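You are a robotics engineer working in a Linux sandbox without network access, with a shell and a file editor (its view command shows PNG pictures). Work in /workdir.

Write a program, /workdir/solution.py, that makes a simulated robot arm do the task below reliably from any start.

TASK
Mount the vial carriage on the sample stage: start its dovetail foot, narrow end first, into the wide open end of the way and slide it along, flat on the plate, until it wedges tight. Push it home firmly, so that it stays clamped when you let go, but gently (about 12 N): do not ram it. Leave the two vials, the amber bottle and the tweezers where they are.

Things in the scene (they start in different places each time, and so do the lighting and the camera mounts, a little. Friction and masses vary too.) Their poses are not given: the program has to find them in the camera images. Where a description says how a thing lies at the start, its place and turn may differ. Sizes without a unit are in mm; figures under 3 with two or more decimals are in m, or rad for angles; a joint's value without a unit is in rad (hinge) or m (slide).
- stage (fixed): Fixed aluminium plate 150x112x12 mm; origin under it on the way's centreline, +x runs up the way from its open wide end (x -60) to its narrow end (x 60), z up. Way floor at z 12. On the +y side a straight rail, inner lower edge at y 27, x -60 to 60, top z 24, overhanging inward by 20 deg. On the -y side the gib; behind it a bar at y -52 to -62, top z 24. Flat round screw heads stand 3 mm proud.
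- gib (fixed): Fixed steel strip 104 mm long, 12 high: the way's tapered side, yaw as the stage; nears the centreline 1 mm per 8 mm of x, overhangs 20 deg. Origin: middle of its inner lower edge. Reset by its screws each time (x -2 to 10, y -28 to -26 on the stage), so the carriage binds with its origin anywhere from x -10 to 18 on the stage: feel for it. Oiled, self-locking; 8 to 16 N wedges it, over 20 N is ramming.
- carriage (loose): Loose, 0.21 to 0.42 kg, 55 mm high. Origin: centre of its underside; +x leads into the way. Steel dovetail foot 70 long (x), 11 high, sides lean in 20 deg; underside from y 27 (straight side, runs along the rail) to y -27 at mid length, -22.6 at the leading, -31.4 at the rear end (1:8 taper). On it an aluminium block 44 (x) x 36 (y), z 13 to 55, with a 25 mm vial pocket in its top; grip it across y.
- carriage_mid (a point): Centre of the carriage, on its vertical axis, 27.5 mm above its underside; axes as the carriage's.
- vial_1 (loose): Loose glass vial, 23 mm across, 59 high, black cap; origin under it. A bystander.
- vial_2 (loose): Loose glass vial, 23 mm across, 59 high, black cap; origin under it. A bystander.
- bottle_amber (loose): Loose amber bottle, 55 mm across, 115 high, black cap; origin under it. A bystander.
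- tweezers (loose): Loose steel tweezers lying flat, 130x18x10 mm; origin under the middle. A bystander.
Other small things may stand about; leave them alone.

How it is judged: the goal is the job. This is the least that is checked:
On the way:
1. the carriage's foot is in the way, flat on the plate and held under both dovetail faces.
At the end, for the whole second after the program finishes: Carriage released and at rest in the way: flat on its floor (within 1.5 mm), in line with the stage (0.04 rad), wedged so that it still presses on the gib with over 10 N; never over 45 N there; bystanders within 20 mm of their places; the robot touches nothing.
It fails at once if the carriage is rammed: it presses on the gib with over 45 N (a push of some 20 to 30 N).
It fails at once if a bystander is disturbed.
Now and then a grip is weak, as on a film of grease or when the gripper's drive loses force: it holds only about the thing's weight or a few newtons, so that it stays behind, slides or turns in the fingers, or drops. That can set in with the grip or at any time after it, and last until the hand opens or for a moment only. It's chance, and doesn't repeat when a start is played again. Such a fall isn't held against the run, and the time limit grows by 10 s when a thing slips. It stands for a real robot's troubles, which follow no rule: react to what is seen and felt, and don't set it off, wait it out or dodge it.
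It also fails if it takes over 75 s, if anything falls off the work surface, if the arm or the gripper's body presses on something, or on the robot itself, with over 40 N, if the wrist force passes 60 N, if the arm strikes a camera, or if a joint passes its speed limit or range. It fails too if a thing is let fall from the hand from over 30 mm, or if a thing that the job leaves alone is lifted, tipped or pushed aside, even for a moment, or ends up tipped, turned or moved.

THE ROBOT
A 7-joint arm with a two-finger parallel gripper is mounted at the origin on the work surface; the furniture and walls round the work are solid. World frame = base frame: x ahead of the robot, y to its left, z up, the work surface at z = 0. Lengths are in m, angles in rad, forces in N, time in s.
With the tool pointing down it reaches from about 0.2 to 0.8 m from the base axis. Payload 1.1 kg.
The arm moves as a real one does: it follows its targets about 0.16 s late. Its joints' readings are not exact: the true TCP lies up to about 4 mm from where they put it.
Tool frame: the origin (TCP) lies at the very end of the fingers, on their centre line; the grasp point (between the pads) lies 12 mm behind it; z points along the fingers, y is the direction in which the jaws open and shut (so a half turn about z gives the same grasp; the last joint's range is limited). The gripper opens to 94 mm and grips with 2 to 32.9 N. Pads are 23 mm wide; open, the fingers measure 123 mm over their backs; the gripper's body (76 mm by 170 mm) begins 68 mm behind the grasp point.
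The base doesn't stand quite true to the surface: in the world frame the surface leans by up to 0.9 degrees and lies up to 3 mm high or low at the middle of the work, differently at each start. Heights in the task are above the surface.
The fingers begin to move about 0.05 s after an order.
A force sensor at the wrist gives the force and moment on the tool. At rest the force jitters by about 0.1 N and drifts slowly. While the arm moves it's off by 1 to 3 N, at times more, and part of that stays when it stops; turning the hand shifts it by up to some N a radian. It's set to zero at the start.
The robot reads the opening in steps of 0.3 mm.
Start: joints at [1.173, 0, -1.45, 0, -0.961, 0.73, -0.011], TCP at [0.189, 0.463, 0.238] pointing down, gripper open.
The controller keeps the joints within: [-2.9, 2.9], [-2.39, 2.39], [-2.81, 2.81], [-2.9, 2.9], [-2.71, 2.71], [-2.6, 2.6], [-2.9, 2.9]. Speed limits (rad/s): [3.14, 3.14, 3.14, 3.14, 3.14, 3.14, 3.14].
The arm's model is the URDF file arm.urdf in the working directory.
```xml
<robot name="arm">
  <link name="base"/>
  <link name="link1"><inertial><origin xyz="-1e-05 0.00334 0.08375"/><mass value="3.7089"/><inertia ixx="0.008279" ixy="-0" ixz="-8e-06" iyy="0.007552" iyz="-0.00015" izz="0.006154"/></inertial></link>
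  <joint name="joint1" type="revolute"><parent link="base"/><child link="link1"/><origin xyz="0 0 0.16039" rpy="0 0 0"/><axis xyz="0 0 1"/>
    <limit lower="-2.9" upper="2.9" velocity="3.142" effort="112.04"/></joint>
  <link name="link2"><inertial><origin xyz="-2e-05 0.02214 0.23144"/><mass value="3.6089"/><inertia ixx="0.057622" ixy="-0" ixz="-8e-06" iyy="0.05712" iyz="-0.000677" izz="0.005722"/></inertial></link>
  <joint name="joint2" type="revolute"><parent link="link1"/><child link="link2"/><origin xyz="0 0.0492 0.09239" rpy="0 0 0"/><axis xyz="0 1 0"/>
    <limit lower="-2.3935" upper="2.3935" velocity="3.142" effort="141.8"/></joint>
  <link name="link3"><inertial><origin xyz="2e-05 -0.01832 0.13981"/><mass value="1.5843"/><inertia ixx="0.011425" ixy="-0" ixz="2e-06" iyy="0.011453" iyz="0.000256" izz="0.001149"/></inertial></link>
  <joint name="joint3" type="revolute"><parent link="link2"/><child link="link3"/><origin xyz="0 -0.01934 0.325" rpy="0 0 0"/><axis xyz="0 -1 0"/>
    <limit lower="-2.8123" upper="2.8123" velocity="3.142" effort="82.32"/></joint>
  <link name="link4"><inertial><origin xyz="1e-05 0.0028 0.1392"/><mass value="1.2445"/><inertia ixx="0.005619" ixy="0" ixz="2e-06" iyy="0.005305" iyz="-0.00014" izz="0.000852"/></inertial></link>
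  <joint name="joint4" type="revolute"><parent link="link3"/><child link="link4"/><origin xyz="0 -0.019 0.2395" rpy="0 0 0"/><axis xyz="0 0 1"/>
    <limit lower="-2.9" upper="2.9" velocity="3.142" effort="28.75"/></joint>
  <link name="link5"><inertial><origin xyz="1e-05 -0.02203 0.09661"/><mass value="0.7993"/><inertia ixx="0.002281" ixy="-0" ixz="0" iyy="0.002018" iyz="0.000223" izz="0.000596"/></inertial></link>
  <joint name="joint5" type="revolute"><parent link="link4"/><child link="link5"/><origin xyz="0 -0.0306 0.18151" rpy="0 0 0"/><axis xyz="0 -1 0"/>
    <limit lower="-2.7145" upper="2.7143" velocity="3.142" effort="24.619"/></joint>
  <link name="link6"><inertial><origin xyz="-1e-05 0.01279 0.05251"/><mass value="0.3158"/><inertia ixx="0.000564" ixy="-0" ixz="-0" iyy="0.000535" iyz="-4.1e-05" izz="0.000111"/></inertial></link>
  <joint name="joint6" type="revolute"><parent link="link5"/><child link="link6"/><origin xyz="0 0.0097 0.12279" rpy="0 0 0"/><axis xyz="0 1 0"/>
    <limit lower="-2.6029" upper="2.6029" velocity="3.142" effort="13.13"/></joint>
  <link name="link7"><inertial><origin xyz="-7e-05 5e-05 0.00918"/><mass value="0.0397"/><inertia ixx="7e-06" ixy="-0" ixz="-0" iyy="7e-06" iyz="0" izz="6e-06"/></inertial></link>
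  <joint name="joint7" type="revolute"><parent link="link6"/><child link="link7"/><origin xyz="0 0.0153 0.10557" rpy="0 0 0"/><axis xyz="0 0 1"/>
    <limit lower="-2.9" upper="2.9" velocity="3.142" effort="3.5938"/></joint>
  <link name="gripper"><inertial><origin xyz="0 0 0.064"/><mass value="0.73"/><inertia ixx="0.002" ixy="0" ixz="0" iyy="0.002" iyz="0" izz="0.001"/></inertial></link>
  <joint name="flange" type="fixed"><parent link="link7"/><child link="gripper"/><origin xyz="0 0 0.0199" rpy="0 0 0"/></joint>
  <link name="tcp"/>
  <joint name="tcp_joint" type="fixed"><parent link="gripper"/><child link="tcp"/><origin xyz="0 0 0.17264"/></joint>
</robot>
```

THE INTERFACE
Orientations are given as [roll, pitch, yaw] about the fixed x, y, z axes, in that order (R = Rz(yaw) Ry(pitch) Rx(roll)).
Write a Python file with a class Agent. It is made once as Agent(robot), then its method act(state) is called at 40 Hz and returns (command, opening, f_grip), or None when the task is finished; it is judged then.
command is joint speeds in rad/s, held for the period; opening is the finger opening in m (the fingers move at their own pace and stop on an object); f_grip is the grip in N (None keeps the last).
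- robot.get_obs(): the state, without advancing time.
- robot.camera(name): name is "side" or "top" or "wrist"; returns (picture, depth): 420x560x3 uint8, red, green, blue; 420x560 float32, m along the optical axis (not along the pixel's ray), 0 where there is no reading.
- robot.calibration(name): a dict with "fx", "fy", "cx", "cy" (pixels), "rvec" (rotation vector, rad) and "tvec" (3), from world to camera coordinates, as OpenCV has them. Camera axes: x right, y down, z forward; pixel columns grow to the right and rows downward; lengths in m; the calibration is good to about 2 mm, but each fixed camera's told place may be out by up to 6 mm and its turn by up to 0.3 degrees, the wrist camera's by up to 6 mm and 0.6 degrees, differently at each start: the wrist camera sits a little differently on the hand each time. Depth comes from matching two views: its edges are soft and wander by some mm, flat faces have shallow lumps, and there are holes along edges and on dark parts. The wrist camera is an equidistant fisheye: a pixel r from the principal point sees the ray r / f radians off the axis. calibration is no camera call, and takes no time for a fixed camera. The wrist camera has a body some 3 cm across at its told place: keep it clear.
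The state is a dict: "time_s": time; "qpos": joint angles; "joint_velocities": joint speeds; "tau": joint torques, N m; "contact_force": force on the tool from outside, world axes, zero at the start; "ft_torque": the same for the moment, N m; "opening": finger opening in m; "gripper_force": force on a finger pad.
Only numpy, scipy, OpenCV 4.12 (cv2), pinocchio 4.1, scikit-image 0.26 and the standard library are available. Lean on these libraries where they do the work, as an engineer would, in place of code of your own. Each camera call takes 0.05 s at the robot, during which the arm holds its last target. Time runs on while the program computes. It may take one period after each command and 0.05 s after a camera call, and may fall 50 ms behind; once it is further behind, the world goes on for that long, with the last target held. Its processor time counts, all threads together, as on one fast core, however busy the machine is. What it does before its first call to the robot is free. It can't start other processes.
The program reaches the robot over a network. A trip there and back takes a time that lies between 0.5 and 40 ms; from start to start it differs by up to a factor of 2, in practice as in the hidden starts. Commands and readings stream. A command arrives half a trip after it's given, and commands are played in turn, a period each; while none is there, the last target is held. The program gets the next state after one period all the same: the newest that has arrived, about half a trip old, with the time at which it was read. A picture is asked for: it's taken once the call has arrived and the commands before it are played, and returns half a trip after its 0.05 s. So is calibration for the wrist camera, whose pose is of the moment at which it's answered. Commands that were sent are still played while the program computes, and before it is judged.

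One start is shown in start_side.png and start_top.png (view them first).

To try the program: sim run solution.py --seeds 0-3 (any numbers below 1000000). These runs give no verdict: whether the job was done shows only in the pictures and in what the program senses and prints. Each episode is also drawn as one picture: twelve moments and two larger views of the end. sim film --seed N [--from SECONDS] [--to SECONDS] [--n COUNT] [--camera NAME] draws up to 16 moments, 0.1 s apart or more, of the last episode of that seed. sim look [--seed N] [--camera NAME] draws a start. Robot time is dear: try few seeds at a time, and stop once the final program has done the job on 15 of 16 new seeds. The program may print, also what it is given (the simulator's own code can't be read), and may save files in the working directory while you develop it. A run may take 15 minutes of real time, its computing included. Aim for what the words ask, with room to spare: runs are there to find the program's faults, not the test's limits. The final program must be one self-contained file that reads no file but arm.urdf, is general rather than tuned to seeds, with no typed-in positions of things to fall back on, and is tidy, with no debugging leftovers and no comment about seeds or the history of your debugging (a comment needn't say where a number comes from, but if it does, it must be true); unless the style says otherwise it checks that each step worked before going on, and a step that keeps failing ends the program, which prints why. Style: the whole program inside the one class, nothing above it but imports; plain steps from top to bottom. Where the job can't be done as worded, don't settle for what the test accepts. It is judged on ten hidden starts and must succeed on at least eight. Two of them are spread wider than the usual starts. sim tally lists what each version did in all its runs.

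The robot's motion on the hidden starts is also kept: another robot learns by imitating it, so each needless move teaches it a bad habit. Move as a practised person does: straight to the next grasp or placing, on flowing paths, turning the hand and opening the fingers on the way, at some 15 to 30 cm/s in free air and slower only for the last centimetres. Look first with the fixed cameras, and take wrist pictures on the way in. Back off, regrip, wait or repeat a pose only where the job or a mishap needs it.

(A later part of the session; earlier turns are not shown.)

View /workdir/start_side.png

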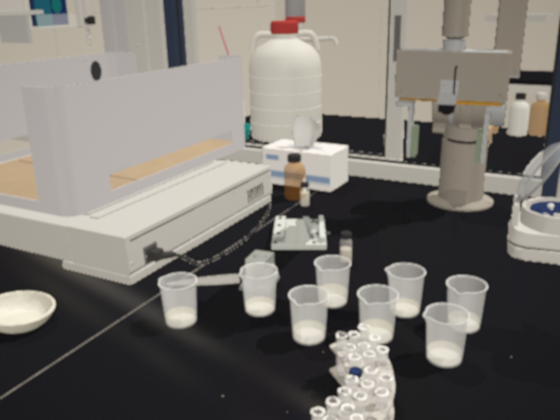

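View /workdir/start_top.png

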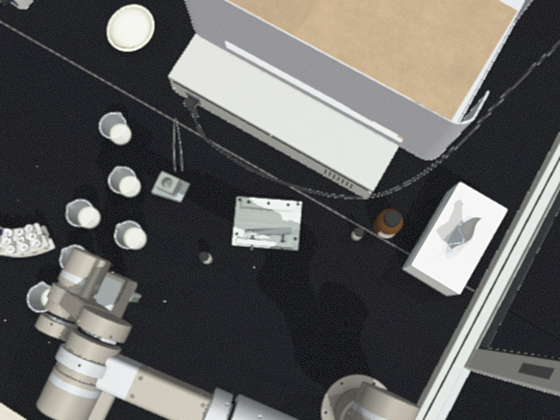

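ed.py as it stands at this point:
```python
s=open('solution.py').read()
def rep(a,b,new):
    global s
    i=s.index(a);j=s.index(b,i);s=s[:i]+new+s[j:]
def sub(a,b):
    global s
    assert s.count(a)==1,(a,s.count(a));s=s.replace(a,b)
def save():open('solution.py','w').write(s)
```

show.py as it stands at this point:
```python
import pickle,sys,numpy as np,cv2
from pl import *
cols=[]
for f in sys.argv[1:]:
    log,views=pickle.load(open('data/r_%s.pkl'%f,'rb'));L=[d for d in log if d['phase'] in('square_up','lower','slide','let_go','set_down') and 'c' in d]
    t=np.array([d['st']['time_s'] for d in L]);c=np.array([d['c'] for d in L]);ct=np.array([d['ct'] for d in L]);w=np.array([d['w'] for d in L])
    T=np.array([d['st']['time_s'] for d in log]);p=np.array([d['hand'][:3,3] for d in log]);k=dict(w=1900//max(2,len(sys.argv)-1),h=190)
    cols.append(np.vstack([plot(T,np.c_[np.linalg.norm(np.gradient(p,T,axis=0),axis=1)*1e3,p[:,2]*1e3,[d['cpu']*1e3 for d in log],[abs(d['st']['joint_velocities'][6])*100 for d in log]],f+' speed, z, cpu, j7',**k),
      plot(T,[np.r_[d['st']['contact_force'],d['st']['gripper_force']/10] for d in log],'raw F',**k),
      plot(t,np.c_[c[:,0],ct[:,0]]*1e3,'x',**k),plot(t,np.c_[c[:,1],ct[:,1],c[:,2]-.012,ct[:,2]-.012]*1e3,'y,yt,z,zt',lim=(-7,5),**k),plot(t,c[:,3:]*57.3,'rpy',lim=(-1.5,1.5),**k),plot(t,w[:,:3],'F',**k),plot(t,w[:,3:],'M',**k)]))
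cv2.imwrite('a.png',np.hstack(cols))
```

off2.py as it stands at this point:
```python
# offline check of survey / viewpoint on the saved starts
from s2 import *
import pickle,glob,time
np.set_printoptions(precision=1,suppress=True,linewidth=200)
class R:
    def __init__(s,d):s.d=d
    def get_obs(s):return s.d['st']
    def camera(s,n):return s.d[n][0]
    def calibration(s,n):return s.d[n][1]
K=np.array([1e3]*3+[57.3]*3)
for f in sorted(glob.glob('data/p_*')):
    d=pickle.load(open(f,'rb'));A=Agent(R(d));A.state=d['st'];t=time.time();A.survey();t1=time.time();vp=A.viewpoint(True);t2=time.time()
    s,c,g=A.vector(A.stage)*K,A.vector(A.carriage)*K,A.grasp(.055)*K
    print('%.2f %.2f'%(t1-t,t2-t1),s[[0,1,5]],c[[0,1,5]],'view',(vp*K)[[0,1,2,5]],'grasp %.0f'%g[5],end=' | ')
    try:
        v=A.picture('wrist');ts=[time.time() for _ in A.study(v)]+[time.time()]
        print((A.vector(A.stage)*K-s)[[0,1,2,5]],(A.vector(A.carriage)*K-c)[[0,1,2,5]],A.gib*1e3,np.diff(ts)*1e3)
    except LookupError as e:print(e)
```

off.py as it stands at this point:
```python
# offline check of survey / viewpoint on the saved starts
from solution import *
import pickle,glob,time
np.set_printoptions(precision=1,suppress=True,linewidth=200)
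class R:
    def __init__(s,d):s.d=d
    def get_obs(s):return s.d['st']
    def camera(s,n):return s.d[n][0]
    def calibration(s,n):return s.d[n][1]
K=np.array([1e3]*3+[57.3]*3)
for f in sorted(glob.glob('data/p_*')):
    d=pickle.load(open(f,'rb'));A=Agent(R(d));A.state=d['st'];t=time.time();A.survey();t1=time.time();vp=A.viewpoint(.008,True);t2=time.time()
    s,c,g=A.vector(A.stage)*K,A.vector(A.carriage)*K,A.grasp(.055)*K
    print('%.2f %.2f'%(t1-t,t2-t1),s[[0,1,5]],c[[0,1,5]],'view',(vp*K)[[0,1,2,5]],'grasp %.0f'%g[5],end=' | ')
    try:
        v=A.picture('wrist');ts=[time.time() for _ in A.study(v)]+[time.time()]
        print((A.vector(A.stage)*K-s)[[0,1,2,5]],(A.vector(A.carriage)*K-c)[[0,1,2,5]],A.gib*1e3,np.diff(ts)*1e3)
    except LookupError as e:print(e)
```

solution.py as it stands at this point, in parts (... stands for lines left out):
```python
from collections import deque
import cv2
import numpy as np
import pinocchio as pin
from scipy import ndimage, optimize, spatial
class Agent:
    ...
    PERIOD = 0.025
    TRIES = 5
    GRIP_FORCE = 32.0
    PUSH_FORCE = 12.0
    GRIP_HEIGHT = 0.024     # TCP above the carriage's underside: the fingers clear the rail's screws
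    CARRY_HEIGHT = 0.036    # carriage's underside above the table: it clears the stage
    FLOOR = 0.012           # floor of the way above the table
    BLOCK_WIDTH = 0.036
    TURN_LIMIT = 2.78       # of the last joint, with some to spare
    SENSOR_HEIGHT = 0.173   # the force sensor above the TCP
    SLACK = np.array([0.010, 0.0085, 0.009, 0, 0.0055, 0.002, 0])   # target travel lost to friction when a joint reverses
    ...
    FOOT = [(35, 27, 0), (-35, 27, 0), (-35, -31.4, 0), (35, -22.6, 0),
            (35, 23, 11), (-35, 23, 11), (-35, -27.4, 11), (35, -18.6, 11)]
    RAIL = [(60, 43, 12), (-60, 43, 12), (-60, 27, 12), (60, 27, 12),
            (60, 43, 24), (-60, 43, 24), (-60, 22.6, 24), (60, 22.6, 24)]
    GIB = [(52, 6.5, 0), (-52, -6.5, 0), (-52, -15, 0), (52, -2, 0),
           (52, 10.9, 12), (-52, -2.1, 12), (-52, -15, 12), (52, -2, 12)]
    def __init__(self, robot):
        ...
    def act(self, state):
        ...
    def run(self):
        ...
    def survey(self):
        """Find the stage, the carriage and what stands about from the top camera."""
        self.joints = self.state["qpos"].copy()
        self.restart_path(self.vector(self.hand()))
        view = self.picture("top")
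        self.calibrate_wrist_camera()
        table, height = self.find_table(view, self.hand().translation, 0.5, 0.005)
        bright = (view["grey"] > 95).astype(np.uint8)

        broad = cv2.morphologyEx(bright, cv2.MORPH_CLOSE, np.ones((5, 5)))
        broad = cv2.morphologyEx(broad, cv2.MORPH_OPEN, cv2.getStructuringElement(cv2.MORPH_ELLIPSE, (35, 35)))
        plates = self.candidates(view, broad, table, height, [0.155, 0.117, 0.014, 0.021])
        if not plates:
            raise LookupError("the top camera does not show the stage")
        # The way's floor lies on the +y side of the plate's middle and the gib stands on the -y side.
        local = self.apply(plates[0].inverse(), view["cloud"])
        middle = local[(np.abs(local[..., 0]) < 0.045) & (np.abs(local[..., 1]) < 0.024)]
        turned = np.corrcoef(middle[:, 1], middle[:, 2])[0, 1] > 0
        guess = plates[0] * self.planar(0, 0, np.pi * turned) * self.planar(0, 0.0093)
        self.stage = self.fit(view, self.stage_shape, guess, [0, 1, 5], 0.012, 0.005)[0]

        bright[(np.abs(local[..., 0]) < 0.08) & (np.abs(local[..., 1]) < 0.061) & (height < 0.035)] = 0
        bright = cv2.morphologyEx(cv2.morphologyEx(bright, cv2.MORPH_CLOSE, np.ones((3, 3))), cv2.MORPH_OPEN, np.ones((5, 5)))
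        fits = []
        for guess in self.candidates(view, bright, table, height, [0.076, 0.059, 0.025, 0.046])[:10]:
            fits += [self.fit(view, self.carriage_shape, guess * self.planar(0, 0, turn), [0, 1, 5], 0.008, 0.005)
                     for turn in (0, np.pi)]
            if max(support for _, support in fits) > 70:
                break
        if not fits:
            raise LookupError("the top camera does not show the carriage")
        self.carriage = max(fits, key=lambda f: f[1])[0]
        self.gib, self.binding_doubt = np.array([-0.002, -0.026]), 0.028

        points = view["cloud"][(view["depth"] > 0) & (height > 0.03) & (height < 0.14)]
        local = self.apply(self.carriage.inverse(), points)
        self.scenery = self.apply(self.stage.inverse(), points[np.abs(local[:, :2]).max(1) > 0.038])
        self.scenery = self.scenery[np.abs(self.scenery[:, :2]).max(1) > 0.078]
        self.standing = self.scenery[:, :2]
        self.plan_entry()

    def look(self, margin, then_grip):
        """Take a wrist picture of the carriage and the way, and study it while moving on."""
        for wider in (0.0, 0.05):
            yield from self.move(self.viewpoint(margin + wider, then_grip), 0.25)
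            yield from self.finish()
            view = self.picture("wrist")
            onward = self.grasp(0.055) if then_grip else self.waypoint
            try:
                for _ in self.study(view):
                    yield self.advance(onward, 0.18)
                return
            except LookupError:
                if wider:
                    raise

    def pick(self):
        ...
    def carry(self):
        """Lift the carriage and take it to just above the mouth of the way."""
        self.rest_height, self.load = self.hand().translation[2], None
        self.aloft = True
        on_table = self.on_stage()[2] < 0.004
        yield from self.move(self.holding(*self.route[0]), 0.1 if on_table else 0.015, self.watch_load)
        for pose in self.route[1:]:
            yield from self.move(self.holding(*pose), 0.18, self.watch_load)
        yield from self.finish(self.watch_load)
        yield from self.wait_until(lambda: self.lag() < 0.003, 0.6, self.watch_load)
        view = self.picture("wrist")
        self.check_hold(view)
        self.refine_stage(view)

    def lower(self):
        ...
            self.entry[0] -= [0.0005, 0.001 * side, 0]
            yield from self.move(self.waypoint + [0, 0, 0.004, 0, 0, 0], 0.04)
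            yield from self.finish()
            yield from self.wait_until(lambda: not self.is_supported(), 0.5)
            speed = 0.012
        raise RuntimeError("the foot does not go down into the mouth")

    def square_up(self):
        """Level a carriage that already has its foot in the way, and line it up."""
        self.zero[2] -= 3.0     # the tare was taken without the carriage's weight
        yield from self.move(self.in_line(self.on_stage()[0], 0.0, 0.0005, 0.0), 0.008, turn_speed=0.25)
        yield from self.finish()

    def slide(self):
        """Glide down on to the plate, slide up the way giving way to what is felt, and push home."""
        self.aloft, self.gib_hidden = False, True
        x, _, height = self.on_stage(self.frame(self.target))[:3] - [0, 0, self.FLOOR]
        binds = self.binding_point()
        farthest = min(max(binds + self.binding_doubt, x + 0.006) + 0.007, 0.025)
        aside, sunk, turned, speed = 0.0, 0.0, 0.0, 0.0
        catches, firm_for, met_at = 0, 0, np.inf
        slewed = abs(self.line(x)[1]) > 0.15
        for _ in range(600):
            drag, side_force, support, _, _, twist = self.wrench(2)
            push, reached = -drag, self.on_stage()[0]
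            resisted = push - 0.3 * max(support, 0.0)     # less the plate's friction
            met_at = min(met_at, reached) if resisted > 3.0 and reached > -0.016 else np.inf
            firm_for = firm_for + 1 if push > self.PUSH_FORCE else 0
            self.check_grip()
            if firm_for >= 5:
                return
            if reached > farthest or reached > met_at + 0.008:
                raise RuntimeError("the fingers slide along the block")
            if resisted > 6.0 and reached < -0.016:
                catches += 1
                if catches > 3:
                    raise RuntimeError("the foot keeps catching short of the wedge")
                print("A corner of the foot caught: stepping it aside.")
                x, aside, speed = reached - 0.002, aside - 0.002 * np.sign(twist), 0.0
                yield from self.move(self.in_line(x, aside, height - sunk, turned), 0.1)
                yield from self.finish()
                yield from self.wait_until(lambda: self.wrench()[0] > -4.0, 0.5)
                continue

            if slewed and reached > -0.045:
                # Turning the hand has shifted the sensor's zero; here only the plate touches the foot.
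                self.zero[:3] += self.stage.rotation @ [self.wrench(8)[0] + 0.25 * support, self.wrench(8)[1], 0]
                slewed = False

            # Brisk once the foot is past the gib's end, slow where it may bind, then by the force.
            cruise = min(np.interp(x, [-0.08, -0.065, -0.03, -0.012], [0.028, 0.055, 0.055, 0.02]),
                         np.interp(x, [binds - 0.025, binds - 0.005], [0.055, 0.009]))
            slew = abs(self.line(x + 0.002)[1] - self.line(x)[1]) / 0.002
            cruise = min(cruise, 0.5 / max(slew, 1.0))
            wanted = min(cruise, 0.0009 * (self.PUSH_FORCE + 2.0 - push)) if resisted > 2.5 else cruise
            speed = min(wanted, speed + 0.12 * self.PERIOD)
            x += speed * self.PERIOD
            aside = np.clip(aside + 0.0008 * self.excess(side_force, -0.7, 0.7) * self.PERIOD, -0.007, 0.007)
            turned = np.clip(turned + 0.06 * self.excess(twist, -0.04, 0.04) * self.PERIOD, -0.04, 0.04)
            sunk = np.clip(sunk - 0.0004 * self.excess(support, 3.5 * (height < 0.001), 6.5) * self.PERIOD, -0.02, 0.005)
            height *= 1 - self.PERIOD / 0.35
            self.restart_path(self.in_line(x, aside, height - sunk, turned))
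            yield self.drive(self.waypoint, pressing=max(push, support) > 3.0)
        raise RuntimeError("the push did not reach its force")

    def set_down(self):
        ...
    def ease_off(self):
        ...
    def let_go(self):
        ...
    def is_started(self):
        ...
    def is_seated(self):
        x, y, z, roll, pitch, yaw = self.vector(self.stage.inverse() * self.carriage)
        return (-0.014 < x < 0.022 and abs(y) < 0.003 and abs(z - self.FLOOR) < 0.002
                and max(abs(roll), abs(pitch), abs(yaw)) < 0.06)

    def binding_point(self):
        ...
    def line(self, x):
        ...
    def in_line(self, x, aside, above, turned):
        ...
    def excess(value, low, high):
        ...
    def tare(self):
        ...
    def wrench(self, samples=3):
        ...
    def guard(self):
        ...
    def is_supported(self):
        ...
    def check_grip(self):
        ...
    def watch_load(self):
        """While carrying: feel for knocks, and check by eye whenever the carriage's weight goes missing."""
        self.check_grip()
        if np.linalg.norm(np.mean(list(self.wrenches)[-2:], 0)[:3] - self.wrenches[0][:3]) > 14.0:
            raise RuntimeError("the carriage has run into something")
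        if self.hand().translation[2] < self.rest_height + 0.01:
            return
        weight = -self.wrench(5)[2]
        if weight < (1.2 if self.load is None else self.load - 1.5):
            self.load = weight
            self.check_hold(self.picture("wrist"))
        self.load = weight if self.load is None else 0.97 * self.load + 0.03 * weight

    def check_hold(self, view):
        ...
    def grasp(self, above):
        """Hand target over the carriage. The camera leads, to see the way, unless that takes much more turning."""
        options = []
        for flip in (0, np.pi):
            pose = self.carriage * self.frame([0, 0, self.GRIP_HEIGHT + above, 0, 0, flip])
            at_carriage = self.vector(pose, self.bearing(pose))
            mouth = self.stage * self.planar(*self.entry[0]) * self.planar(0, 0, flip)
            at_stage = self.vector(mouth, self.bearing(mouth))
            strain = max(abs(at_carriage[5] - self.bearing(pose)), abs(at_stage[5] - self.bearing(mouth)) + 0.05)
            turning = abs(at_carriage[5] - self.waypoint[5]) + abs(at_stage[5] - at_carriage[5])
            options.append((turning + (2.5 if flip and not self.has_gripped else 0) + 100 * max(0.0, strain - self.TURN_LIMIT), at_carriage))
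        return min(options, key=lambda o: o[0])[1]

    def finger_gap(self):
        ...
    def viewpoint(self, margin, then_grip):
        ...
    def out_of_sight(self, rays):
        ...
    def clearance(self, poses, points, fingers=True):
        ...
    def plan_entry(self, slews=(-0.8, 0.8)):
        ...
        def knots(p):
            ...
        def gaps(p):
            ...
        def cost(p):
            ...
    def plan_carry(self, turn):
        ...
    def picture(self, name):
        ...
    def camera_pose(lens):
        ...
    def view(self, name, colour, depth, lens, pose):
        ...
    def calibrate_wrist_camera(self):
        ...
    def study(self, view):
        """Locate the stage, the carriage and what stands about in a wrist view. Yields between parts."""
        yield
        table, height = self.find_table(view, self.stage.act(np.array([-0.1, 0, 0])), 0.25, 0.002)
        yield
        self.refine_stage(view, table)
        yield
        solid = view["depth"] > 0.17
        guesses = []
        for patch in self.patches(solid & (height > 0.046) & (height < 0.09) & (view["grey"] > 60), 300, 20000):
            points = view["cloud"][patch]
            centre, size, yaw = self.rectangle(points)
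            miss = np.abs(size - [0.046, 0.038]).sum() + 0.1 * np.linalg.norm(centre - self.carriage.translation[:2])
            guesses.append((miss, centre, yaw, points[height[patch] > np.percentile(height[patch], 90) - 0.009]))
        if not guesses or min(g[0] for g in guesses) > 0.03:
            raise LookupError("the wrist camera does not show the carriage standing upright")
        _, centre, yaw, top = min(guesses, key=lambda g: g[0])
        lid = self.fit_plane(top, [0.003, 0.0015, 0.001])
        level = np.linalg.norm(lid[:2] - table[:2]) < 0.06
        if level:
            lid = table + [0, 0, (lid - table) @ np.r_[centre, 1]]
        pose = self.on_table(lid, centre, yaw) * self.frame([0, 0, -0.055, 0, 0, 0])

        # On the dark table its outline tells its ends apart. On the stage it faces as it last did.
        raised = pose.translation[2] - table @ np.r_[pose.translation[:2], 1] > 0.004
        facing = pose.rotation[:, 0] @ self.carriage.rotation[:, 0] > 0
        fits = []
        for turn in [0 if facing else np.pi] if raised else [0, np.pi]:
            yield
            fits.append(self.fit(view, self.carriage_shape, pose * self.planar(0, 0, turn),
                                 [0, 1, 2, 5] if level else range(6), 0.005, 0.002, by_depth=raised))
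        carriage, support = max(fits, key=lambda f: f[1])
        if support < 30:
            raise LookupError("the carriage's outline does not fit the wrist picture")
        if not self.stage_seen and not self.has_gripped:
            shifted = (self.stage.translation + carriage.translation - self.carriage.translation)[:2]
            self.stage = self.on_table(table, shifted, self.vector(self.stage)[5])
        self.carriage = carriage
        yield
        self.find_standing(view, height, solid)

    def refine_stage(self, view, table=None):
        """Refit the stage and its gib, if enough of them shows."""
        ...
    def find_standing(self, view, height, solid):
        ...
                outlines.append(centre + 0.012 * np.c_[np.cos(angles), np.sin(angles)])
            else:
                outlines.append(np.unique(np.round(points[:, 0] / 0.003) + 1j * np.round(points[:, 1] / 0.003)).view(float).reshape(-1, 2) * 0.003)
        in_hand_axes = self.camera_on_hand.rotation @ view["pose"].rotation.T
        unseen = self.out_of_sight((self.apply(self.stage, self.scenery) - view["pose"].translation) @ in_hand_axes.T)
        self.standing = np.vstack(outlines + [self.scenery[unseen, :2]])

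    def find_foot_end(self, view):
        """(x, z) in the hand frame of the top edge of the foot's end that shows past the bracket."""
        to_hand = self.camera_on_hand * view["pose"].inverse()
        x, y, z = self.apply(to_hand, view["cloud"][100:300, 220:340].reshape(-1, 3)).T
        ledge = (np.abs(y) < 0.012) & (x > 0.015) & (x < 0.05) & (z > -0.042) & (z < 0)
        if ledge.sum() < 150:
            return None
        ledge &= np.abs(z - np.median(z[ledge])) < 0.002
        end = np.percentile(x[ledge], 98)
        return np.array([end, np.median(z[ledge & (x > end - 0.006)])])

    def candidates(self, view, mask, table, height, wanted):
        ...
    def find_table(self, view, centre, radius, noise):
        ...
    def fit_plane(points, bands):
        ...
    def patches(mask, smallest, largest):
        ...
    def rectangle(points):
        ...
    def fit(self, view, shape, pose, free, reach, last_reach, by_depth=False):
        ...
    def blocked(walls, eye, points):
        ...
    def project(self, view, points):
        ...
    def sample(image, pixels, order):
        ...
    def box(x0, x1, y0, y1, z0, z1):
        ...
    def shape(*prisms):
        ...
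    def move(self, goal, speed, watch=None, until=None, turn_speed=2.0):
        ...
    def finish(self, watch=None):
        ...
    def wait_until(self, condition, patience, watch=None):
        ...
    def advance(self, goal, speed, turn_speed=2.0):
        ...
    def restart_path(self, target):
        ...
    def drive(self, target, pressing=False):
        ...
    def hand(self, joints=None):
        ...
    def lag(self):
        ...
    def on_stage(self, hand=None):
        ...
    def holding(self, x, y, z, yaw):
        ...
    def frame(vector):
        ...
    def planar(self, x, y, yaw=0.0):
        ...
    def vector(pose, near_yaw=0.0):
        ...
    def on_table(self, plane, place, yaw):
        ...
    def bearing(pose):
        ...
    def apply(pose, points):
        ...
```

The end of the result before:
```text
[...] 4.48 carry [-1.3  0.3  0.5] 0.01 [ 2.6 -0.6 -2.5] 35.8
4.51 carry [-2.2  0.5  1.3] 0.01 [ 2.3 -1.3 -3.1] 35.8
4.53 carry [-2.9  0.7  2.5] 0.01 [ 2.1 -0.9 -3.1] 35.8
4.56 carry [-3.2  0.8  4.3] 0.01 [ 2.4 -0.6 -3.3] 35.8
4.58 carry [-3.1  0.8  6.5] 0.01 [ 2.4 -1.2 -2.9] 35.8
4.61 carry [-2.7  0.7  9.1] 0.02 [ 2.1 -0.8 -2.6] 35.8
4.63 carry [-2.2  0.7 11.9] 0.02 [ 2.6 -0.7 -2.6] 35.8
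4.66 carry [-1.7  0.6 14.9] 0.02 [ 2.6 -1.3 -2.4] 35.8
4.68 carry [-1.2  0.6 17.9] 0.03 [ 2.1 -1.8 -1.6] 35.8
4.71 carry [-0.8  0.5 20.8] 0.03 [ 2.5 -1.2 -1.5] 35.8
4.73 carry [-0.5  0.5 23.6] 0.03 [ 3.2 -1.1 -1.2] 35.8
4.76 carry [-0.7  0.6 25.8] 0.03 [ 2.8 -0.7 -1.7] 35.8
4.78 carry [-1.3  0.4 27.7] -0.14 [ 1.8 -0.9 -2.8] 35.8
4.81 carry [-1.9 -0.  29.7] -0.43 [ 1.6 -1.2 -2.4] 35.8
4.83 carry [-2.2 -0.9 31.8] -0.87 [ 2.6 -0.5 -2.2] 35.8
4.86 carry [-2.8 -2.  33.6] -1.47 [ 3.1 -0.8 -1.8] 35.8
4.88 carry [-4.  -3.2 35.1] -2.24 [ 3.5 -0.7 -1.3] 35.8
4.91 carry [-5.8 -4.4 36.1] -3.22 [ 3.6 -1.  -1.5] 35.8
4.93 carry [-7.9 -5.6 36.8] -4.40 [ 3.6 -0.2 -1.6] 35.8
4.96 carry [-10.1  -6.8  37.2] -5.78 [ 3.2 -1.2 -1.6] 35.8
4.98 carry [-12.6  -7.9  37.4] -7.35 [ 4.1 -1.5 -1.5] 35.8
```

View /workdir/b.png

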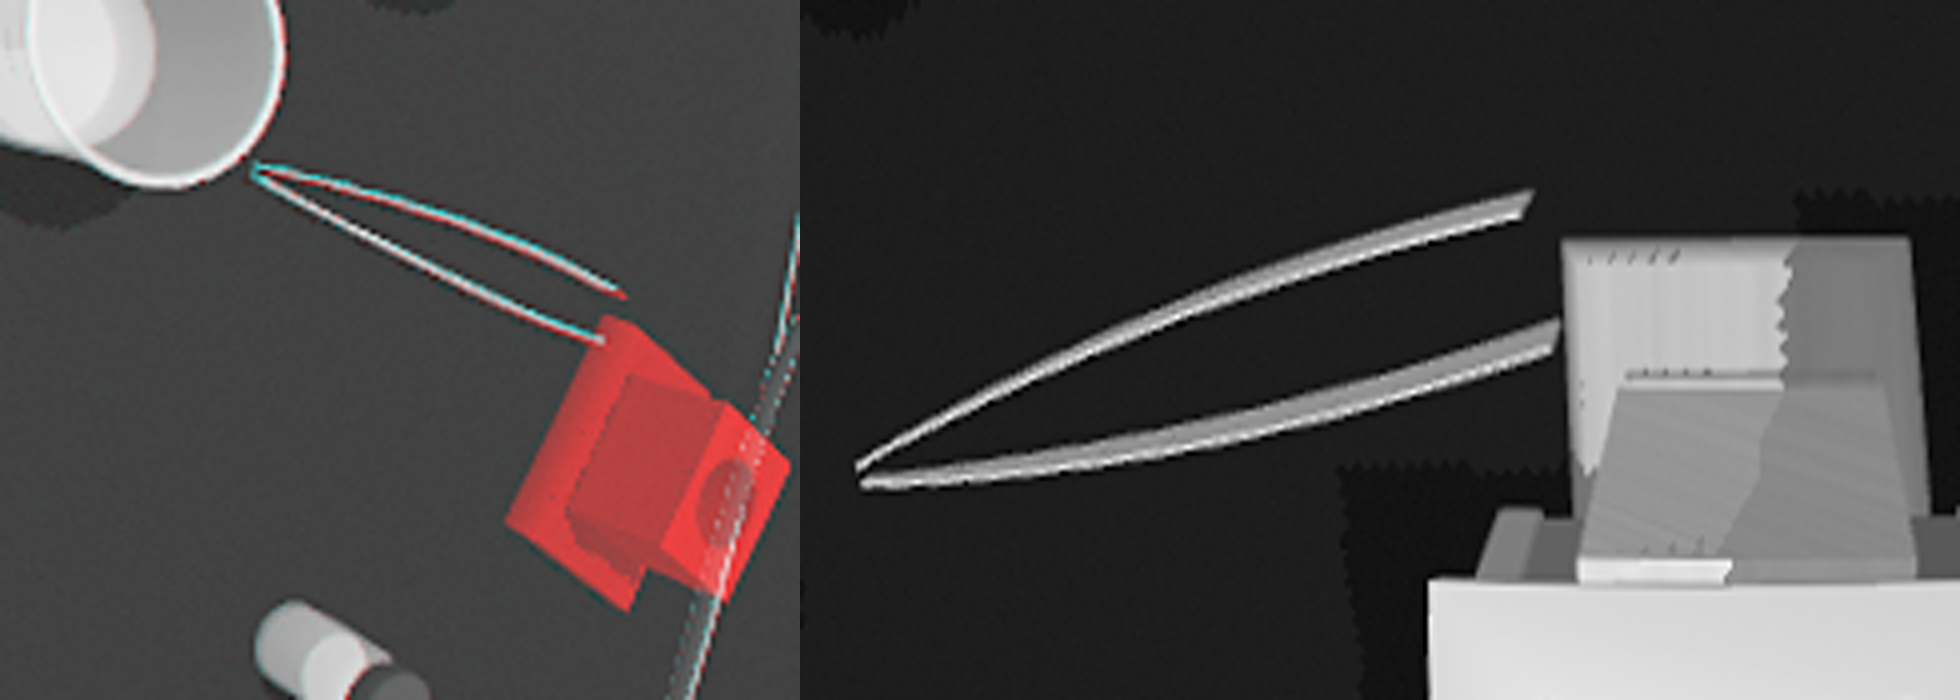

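```bash
cd /workdir; cat > t4.py <<'E'
from solution import *
import pickle
np.set_printoptions(precision=1,suppress=True,linewidth=200);K=np.array([1e3]*3+[57.3]*3)
class R:
    def __init__(s,p):s.p=p;s.i=1
    def get_obs(s):return s.p[s.i][2]
    def camera(s,n):return s.p[0]['top'][0] if n=='top' else s.p[s.i][0]
    def calibration(s,n):return s.p[0]['top'][1] if n=='top' else s.p[s.i][1]
for f in ('1207','1206','1209','1208'):
    log,p=pickle.load(open('data/e_%s.pkl'%f,'rb'));r=R(p);A=Agent(r);A.state=p[1][2];A.survey();r.i=4;A.refine_stage(A.picture('wrist'));ref=A.stage
    for r.i in range(1,6):
        A.stage=ref;v=A.picture('wrist');A.refine_stage(v)
        if A.stage is not ref:print(f,r.i,ref.actInv(v['pose'].translation)*1e3,A.vector(ref.inverse()*A.stage)*K)
A=Agent(None)
for f in '1985 1986 1988 1993 2017 2020'.split():
    log,views=pickle.load(open('data/r_%s.pkl'%f,'rb'))
    for v in (views[1],views[-1]):
        i=[k for k,d in enumerate(log) if d['st']['time_s']==v['t']][0];S=log[-1]['stage'][:3,:3];H=v['pose']@np.linalg.inv(v['coh'])
        print(f,[(round(log[k]['st']['time_s']-v['t'],3),((log[k]['hand'][:3,3]-H[:3,3])@S*1e3).round(1).tolist()) for k in(i-1,i,i+1,i+2)])
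E
python t4.py
```

```text
1207 1 [-288.  -256.5  382.1] [-3.9 -1.  -0.9 -0.3  0.1  0.1]
1207 4 [-29.   -6.  258.1] [-0.  0. -0. -0.  0.  0.]
1207 5 [-18.9  -6.6 223.7] [ 0.3 -0.4  0.  -0.  -0.   0. ]
1206 1 [-384.5  -85.8  385.3] [-3.6 -0.5 -0.7 -0.2  0.1  0.1]
1206 2 [-156.1   86.5  291.5] [-1.3  0.3 -0.4 -0.1  0.1  0. ]
1206 3 [-157.7   77.3  241.4] [-1.   0.1 -0.6 -0.1  0.1 -0. ]
1206 4 [-35.1 -22.5 260.9] [ 0. -0.  0.  0. -0. -0.]
1206 5 [-24.7 -22.1 226.4] [ 0.4 -0.  -0.1 -0.  -0.   0. ]
1209 1 [-269.7 -256.7  387.4] [-3.5  0.2 -0.2  0.   0.1  0.1]
1209 4 [-30.5  -5.1 263.5] [ 0. -0.  0. -0. -0.  0.]
1209 5 [-20.3  -5.9 229.3] [ 0.2 -0.3  0.  -0.  -0.  -0. ]
1208 1 [-342.7 -142.5  389.7] [-1.9 -0.4  0.2 -0.3 -0.3  0.4]
1208 2 [-145.4  102.9  290.7] [-0.4 -0.2  0.1 -0.3 -0.1 -0. ]
1208 3 [-145.3   92.3  240.9] [-0.2 -0.2 -0.  -0.3 -0.1 -0. ]
1208 4 [-25.7  -8.8 263.6] [ 0. -0.  0. -0. -0.  0.]
1208 5 [-15.   -9.5 229.1] [ 0.4 -0.2  0.   0.  -0.   0. ]
1985 [(-0.025, [-0.9, -2.5, 1.5]), (0.0, [0.0, -0.0, 0.0]), (0.075, [1.6, 4.9, -3.0]), (0.1, [1.9, 5.7, -3.5])]
1985 [(-0.025, [2.1, 0.2, -2.8]), (0.0, [0.0, -0.0, -0.0]), (0.075, [-4.4, -0.9, 5.2]), (0.1, [-5.1, -1.3, 5.9])]
1986 [(-0.025, [-1.3, -2.7, 1.7]), (0.0, [-0.2, -0.5, 0.3]), (0.083, [1.7, 4.0, -2.1]), (0.108, [1.7, 4.8, -2.2])]
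1986 [(-0.025, [3.8, 0.2, -2.3]), (0.0, [0.7, 0.1, -0.4]), (0.083, [-5.7, -0.7, 3.1]), (0.108, [-6.7, -1.0, 3.4])]
1988 [(-0.025, [-1.5, -2.0, 1.3]), (0.0, [0.0, -0.0, 0.0]), (0.075, [2.6, 4.1, -2.3]), (0.1, [3.0, 4.9, -2.8])]
1988 [(-0.025, [2.5, 0.0, -3.2]), (0.0, [0.5, 0.0, -0.6]), (0.083, [-3.9, -0.3, 4.5]), (0.108, [-4.6, -0.6, 5.2])]
1993 [(-0.025, [-1.2, -2.8, 2.1]), (0.0, [-0.2, -0.5, 0.4]), (0.083, [1.7, 4.1, -3.2]), (0.108, [1.9, 4.8, -3.8])]
1993 [(-0.025, [2.1, -0.1, -2.9]), (0.0, [0.0, -0.0, -0.0]), (0.075, [-4.1, -0.2, 5.3]), (0.1, [-4.8, -0.5, 5.9])]
2017 [(-0.025, [-1.9, -2.3, 1.8]), (0.0, [-0.3, -0.4, 0.3]), (0.083, [2.7, 3.2, -2.2]), (0.108, [3.1, 3.7, -2.5])]
2017 [(-0.025, [2.7, -0.5, -3.3]), (0.0, [0.5, -0.1, -0.6]), (0.083, [-4.0, 0.6, 4.9]), (0.108, [-4.5, 0.6, 5.7])]
2020 [(-0.025, [-1.2, -2.5, 1.6]), (0.0, [-0.2, -0.5, 0.3]), (0.083, [1.5, 3.6, -2.0]), (0.108, [1.8, 4.2, -2.5])]
2020 [(-0.025, [2.7, 0.2, -3.2]), (0.0, [0.5, 0.0, -0.6]), (0.083, [-4.2, -0.5, 4.9]), (0.108, [-4.8, -0.8, 5.7])]
```

```bash
cd /workdir; python - <<'E'
from ed import *
sub('''            yield from self.move(self.viewpoint(margin + wider, then_grip), 0.25)
            yield from self.finish()
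''','''            yield from self.move(self.viewpoint(margin + wider, then_grip), 0.25)
            yield from self.wait_until(lambda: self.lag() < 0.007, 0.7)
''')
sub('''        for wider in (0.0, 0.05):
''','''        self.yaw_before = self.waypoint[5]
        for wider in (0.0, 0.05):
''')
sub("turning = abs(at_carriage[5] - self.waypoint[5])","turning = abs(at_carriage[5] - self.yaw_before)")
sub('''        yield from self.move(self.holding(*self.route[0]), 0.1 if''','''        yield from self.move(self.waypoint + np.r_[0.003 * self.away, 0.005, 0, 0, 0], 0.025, self.watch_load)
        yield from self.move(self.holding(*self.route[0]) + np.r_[0.003 * self.away, 0, 0, 0, 0], 0.1 if''')
sub('''        self.find_standing(view, height, solid)
''','''        self.find_standing(view, height, solid)
        yield
        self.away = self.find_way_off(view, height)
''')
sub('''    def find_foot_end(''','''    def find_way_off(self, view, height):
        """Level unit direction away from anything that lies right against the foot, or zero."""
        points = self.apply(self.carriage.inverse(), view["cloud"][(view["grey"] > 85) & (np.abs(height - 0.005) < 0.008)])
        points = points[np.abs(points[:, :2]).max(1) < 0.04]
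        points = points[self.clearance(np.zeros((len(points), 3)) - points * [1, 1, 0], np.zeros((1, 2)), False) < 0.005]
        swollen = self.carriage_shape[2] + [0, 0, 0, 0.0015]
        points = points[~self.blocked(swollen, self.carriage.actInv(view["pose"].translation), points)]
        if len(points) < 4:
            return np.zeros(2)
        x, y, _ = np.median(points, 0)
        return (self.carriage.rotation @ ([-np.sign(x), 0, 0] if abs(x) > 0.035 else [0, -np.sign(y), 0]))[:2]

    def find_foot_end(''')
save()
E
sed -i "s/A.survey();t1/A.survey();A.yaw_before=A.waypoint[5];t1/" off.py
cat > t5.py <<'E'
from solution import *
import pickle,glob
for f in sorted(glob.glob('data/r_*')):
    log,views=pickle.load(open(f,'rb'));v=views[1];A=Agent(None)
    w=A.view('wrist',cv2.cvtColor(v['grey'],cv2.COLOR_GRAY2RGB),v['depth'],v['lens'],pin.SE3(v['pose']))
    A.stage=pin.SE3(v['stage']);A.carriage=pin.SE3(views[2]['carriage']);h=A.find_table(w,A.stage.act(np.array([-.1,0,0])),.25,.002)[1]
    print(f,A.find_way_off(w,h))
E
python t5.py
cat >> devtail.py <<'E'
FAULT=None
_act=Agent.act
def act(s,st):
    out=_act(s,st)
    if out is None or not FAULT or getattr(s,'spent',0):return out
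    kind,phase,delay,dur=FAULT;v,op,f=out
    if s.phase==phase and not hasattr(s,'t0') and op==0:s.t0=st['time_s']+delay
    if hasattr(s,'t0') and st['time_s']>=s.t0:
        if op>0 or st['time_s']>s.t0+dur:s.spent=1
        elif kind=='weak':f=2.
        else:op=.038
    return v,op,f
Agent.act=act
E
cat > fault.sh <<'E'
cat solution.py devtail.py > dev.py; echo "FAULT=$2" >> dev.py; echo "== $2"; sim run dev.py --seeds $1 | grep -v "drawn\| run$\|printed"
E
sh fault.sh 5 "('weak','pick',0,99)"; sh fault.sh 6 "('drop','carry',1.3,.25)"; sh fault.sh 8 "('weak','lower',0,99)"; sh fault.sh 1 "('drop','carry',1.0,.01)"
```

```text
data/r_1543.pkl [0. 0.]
data/r_1544.pkl [0. 0.]
data/r_1627.pkl [0. 0.]
data/r_1628.pkl [0. 0.]
data/r_1630.pkl [0. 0.]
data/r_1833.pkl [0. 0.]
data/r_1836.pkl [0. 0.]
data/r_1838.pkl [0. 0.]
data/r_1985.pkl [0. 0.]
data/r_1986.pkl [0. 0.]
data/r_1988.pkl [0. 0.]
data/r_1993.pkl [0. 0.]
data/r_2017.pkl [0. 0.]
data/r_2020.pkl [0. 0.]
== ('weak','pick',0,99)
seed 5: ran (21.54 s, 0.13 s of it while the program computed)
  peaks (forces smoothed over 0.04 s; joint_speed as a share of its limit): {'wrist_N': 14.29, 'joint_speed': 0.5}
     0.00- 1.98 look carriage on stage [-130.4   26.3   -0.2    0.     0.    80.9] gib [ -0.3 -27.5] bind 4.0
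       3.85 foot end [ 34.4 -14.4]
     1.98- 3.85 pick held [ -0.7   0.  -25.    0.    0.1   0. ] off [-1.  0.] entry [-99.  -6.   0.] gaps 3.0 1000.0
       5.80 foot end [ 34.5 -14.4]
     3.85- 5.80 carry route h 36 stage moved [ 1.8 -1.3 -0.1 -0.   0.   0. ] gib [ -0.7 -27. ]
     5.80- 6.47 lower at [-98.6  -6.3  22.   -0.1  -0.   -0.1] w [ 0.1 -0.2 -0.1  1.5  3.4 -0.6]
     6.47-11.50 slide at [13.6 -0.4 10.9 -0.1  0.  -0. ] w [-3.8  0.3  2.7  9.8 -3.1 -1.3]
    Mishap: the fingers slide along the block.
    11.50-11.50 set_down 
    11.50-12.00 let_go 
    12.00-12.91 look carriage on stage [ 0.5 -0.3 11.5  0.   0.  -0.5] gib [ -0.7 -27. ] bind -0.6
       14.38 foot end [ 35.7 -12.9]
    12.91-14.38 pick held [ -0.5   0.  -24.    0.    0.    0. ] off [ 0.3 -0. ] entry [-99.  -6.   0.] gaps 3.0 1000.0
    14.38-14.88 square_up 
    14.88-16.33 slide at [ 0.2 -0.4 11.6  0.3  0.6 -0.4] w [-12.3  -2.1   0.4 -46.  -44.5   7.3]
    16.33-16.86 let_go 
    16.86-17.66 look carriage on stage [ 0.2 -0.1 11.6  0.   0.  -0.3] gib [ -0.7 -27. ] bind -0.6
    The carriage is wedged in the way.
       done at 17.66
    id 2185
== ('drop','carry',1.3,.25)
seed 6: ran (19.58 s, 0.14 s of it while the program computed)
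  peaks (forces smoothed over 0.04 s; joint_speed as a share of its limit): {'wrist_N': 12.5, 'joint_speed': 0.48}
     0.00- 1.86 look carriage on stage [-179.   -27.5    0.1   -0.    -0.    99.1] gib [  9.9 -27.4] bind 12.9
       3.36 foot end [ 33.9 -14.4]
     1.86- 3.36 pick held [ -1.2   0.  -25.    0.    0.1   0. ] off [-0.2  0.1] entry [-99.  -6.   0.] gaps 3.0 1000.0
       4.73 foot end [ 33.6 -16.3]
       4.86 foot end [ 17.1 -21.9]
     3.36- 4.86 carry route h 36 stage moved [0. 0. 0. 0. 0. 0.] gib [  9.9 -27.4]
    Mishap: the carriage has slipped in the fingers.
     4.86- 5.42 set_down 
     5.42- 5.92 let_go 
     5.92- 6.74 look carriage on stage [-143.2  -17.4   -0.1   -0.    -0.    51.9] gib [ 10.  -26.6] bind 6.6
       8.19 foot end [ 36.2 -12.9]
     6.74- 8.19 pick held [  1.1   0.  -23.9   0.    0.    0. ] off [-0.1 -0.1] entry [-99.  -6.   0.] gaps 3.0 1000.0
       9.79 foot end [ 36.  -12.8]
     8.19- 9.79 carry route h 36 stage moved [ 1.2 -0.8  0.4  0.1 -0.  -0.1] gib [  9.8 -26.8]
     9.79-10.47 lower at [-97.6  -5.5  21.9  -0.1   0.1  -0.3] w [-0.4 -0.6  0.  10.3 -5.8  0.4]
    10.47-14.53 slide at [ 7.9  0.1 12.3  0.1  0.1  0.2] w [-12.7  -0.8   3.  -18.4 -39.3   4.7]
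    14.53-15.03 let_go 
    15.03-15.72 look carriage on stage [ 6.9 -0.5 11.6 -0.   0.   0.3] gib [  9.8 -26.8] bind 8.3
    The carriage is wedged in the way.
       done at 15.72
    id 2207
== ('weak','lower',0,99)
seed 8: ran (21.03 s, 0.62 s of it while the program computed)
  peaks (forces smoothed over 0.04 s; joint_speed as a share of its limit): {'wrist_N': 13.51, 'joint_speed': 0.47}
     0.00- 2.34 look carriage on stage [-170.5   69.4    0.3    0.     0.    14.5] gib [ 10.  -27.4] bind 13.5
       3.88 foot end [ 35.8 -14.2]
     2.34- 3.88 pick held [  0.3   0.  -25.    0.   -0.    0. ] off [-1. -0.] entry [-86.4  -7.6   0. ] gaps 3.1 9.8
       5.93 foot end [ 35.4 -14.2]
     3.88- 5.93 carry route h 36 stage moved [ 0.6  0.   0.7  0.  -0.1  0.2] gib [  8.7 -28. ]
     5.93- 6.58 lower at [-87.1  -8.4  21.9  -0.1   0.1  -0.1] w [ 0.1  0.2 -0.4  1.8  1.6 -0.5]
     6.58-11.38 slide at [25.1 -0.7 11.4 -0.1  0.  -0. ] w [-3.6 -1.3  2.4  1.4 -5.  -1.1]
    Mishap: the fingers slide along the block.
    11.38-11.38 set_down 
    11.38-11.88 let_go 
    11.88-12.89 look carriage on stage [10.1 -0.3 11.9  0.   0.  -1.3] gib [  8.7 -28. ] bind 16.7
       14.57 foot end [ 34.  -12.5]
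    12.89-14.57 pick held [ -0.6   0.  -24.    0.    0.1   0. ] off [-0.4 -0.1] entry [-84.7  -7.4   0. ] gaps 3.0 9.5
    14.57-15.03 square_up 
    15.03-16.07 slide at [ 9.9  0.1 11.9 -0.   0.6 -0.9] w [-12.8   2.5  -0.1  28.7 -51.3   2.1]
    16.07-16.57 let_go 
    16.57-17.27 look carriage on stage [ 9.4 -0.2 12.3  0.   0.  -0.4] gib [  8.7 -28. ] bind 16.7
    The carriage is wedged in the way.
       done at 17.27
    id 2229
== ('drop','carry',1.0,.01)
seed 1: ran (22.01 s, 0.17 s of it while the program computed)
  peaks (forces smoothed over 0.04 s; joint_speed as a share of its limit): {'wrist_N': 16.26, 'joint_speed': 0.62}
     0.00- 1.89 look carriage on stage [-166.2   47.4   -0.2    0.     0.  -101.3] gib [  1.  -27.6] bind 5.6
       3.49 foot end [ 34.4 -14.4]
     1.89- 3.49 pick held [  -1.     0.   -25.     0.    -0.1 -180. ] off [  -0.6 -180. ] entry [-99.  -6.   0.] gaps 3.0 18.9
     3.49- 4.77 carry route h 36 stage moved [ 0.  0.  0. -0. -0.  0.] gib [  1.  -27.6]
    Mishap: the carriage has run into something.
     4.77- 7.34 set_down 
     7.34- 7.84 let_go 
     7.84- 8.78 look carriage on stage [-118.6   30.5   -0.2    0.     0.   -46.3] gib [  3.4 -27.2] bind 4.7
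       10.35 foot end [ 34.7 -13.6]
     8.78-10.35 pick held [  -0.1    0.   -24.     0.     0.  -180. ] off [ -0.6 179.9] entry [-99.  -6.   0.] gaps 3.0 17.8
       12.25 foot end [ 34.3 -13.6]
    10.35-12.25 carry route h 36 stage moved [0. 0. 0. 0. 0. 0.] gib [  3.4 -27.2]
    12.25-12.93 lower at [-98.8  -6.4  21.7  -0.1   0.   -0.1] w [-0.1  0.3  0.1 -5.9 -1.2 -0.3]
    12.93-17.10 slide at [ 6.3 -0.5 14.4  0.1  0.1  0.1] w [-14.4   1.9  -0.2   5.3  27.6 -10.4]
    17.10-17.57 let_go 
    17.57-18.31 look carriage on stage [ 4.2  0.2 11.7  0.   0.  -0.1] gib [  3.4 -27.2] bind 4.7
    The carriage is wedged in the way.
       done at 18.31
    id 2253
```

```bash
cd /workdir; sed -i 's/points = points\[np.abs(points\[:, :2\]).max(1) < 0.04\]/points = points[np.abs(points[:, :2]).max(1) < 0.047]/; s/np.zeros((1, 2)), False) < 0.005\]/np.zeros((1, 2)), False) < 0.011]/' solution.py; python t5.py | grep -v "\[0. 0.\]"; python show.py 2253 2185 2229
```

View /workdir/a.png

```text
data/r_1833.pkl [-0.73901129 -0.67361302]
data/r_1985.pkl [-0.74036028 -0.67213166]
data/r_1993.pkl [-0.94375442  0.33063867]
```

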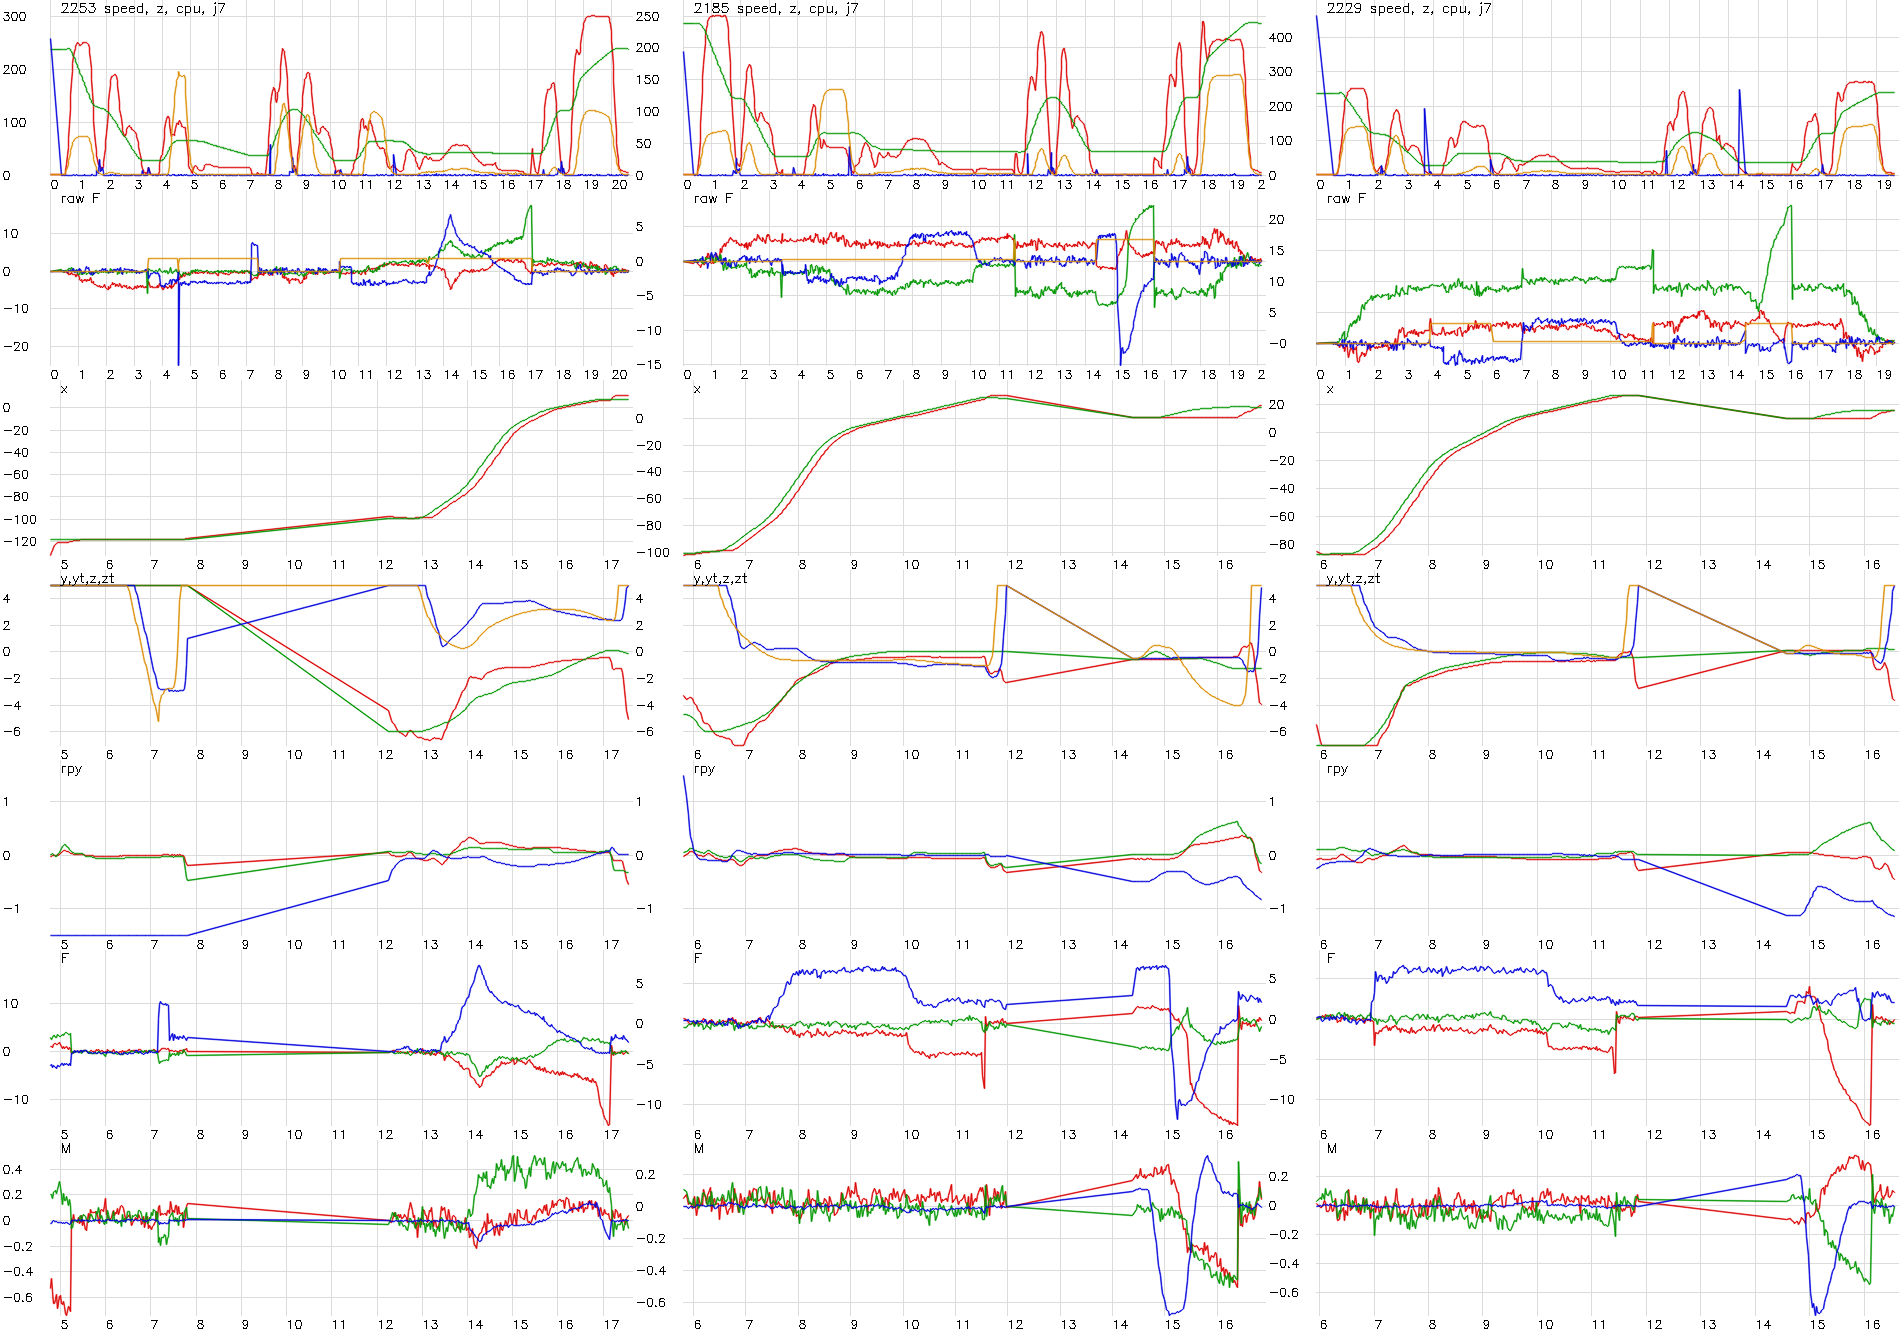

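```bash
cd /workdir; python - <<'E'
from ed import *
rep("    def square_up","    def slide",'''    def square_up(self):
        """Level and line up a carriage that rests on the plate's edge. Further in, the way has done that."""
        x = self.on_stage()[0]
        if x < -0.05:
            yield from self.move(self.in_line(x, 0.0, 0.0005, 0.0), 0.008, turn_speed=0.25)
            yield from self.finish()

''')
sub('''        x, _, height = self.on_stage(self.frame(self.target))[:3] - [0, 0, self.FLOOR]
''','''        x, y, z, _, _, yaw = self.on_stage(self.frame(self.target))
        aside, turned = [y, yaw] - self.line(x)
        height, sunk, speed = z - self.FLOOR, 0.0, 0.0
''')
sub("        aside, sunk, turned, speed = 0.0, 0.0, 0.0, 0.0\n","")
sub("abs(z - self.FLOOR) < 0.002\n","-0.002 < z - self.FLOOR < 0.001\n")
sub("- self.wrenches[0][:3]) > 14.0:","- self.wrenches[0][:3]) > 14.0 or self.wrench()[2] < -16.0:")
save()
s2=open('solution.py').read().replace("        guess = plates[0] *","        print('corr %.2f grey %.2f'%(np.corrcoef(middle[:, 1], middle[:, 2])[0, 1],np.corrcoef(middle[:,1],view['grey'][(np.abs(local[..., 0]) < 0.045) & (np.abs(local[..., 1]) < 0.024)])[0,1]),len(plates),end=' ')\n        guess = plates[0] *").replace("        self.carriage = max(fits, key=lambda f: f[1])[0]\n","        self.carriage = max(fits, key=lambda f: f[1])[0];print([round(f[1]) for f in fits])\n")
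open('s2.py','w').write(s2)
E
sed 's/from solution/from s2/' off.py > off2.py; OMP_NUM_THREADS=1 python off2.py | grep corr
```

```text
corr 0.68 grey -0.59 2 [81, 49]
corr 0.69 grey -0.62 2 [61, 94]
corr 0.46 grey -0.52 2 [97, 64]
corr 0.51 grey -0.59 1 [75, 85]
corr 0.56 grey -0.52 2 [79, 100]
corr 0.76 grey -0.48 2 [64, 97]
corr 0.32 grey -0.42 2 [83, 58]
corr 0.35 grey -0.40 2 [75, 97]
corr 0.59 grey -0.58 2 [60, 76]
corr 0.60 grey -0.47 2 [53, 70]
corr 0.62 grey -0.61 2 [86, 58]
corr 0.63 grey -0.38 2 [75, 94]
corr 0.11 grey -0.53 2 [23, 18, 79, 89]
corr 0.47 grey -0.58 2 [59, 79]
corr 0.58 grey -0.60 2 [73, 52]
corr 0.50 grey -0.42 2 [19, 15, 77, 100]
corr 0.36 grey -0.50 2 [81, 100]
corr 0.42 grey -0.53 2 [98, 72]
corr 0.15 grey -0.60 2 [99, 77]
corr 0.51 grey -0.56 2 [59, 92]
```

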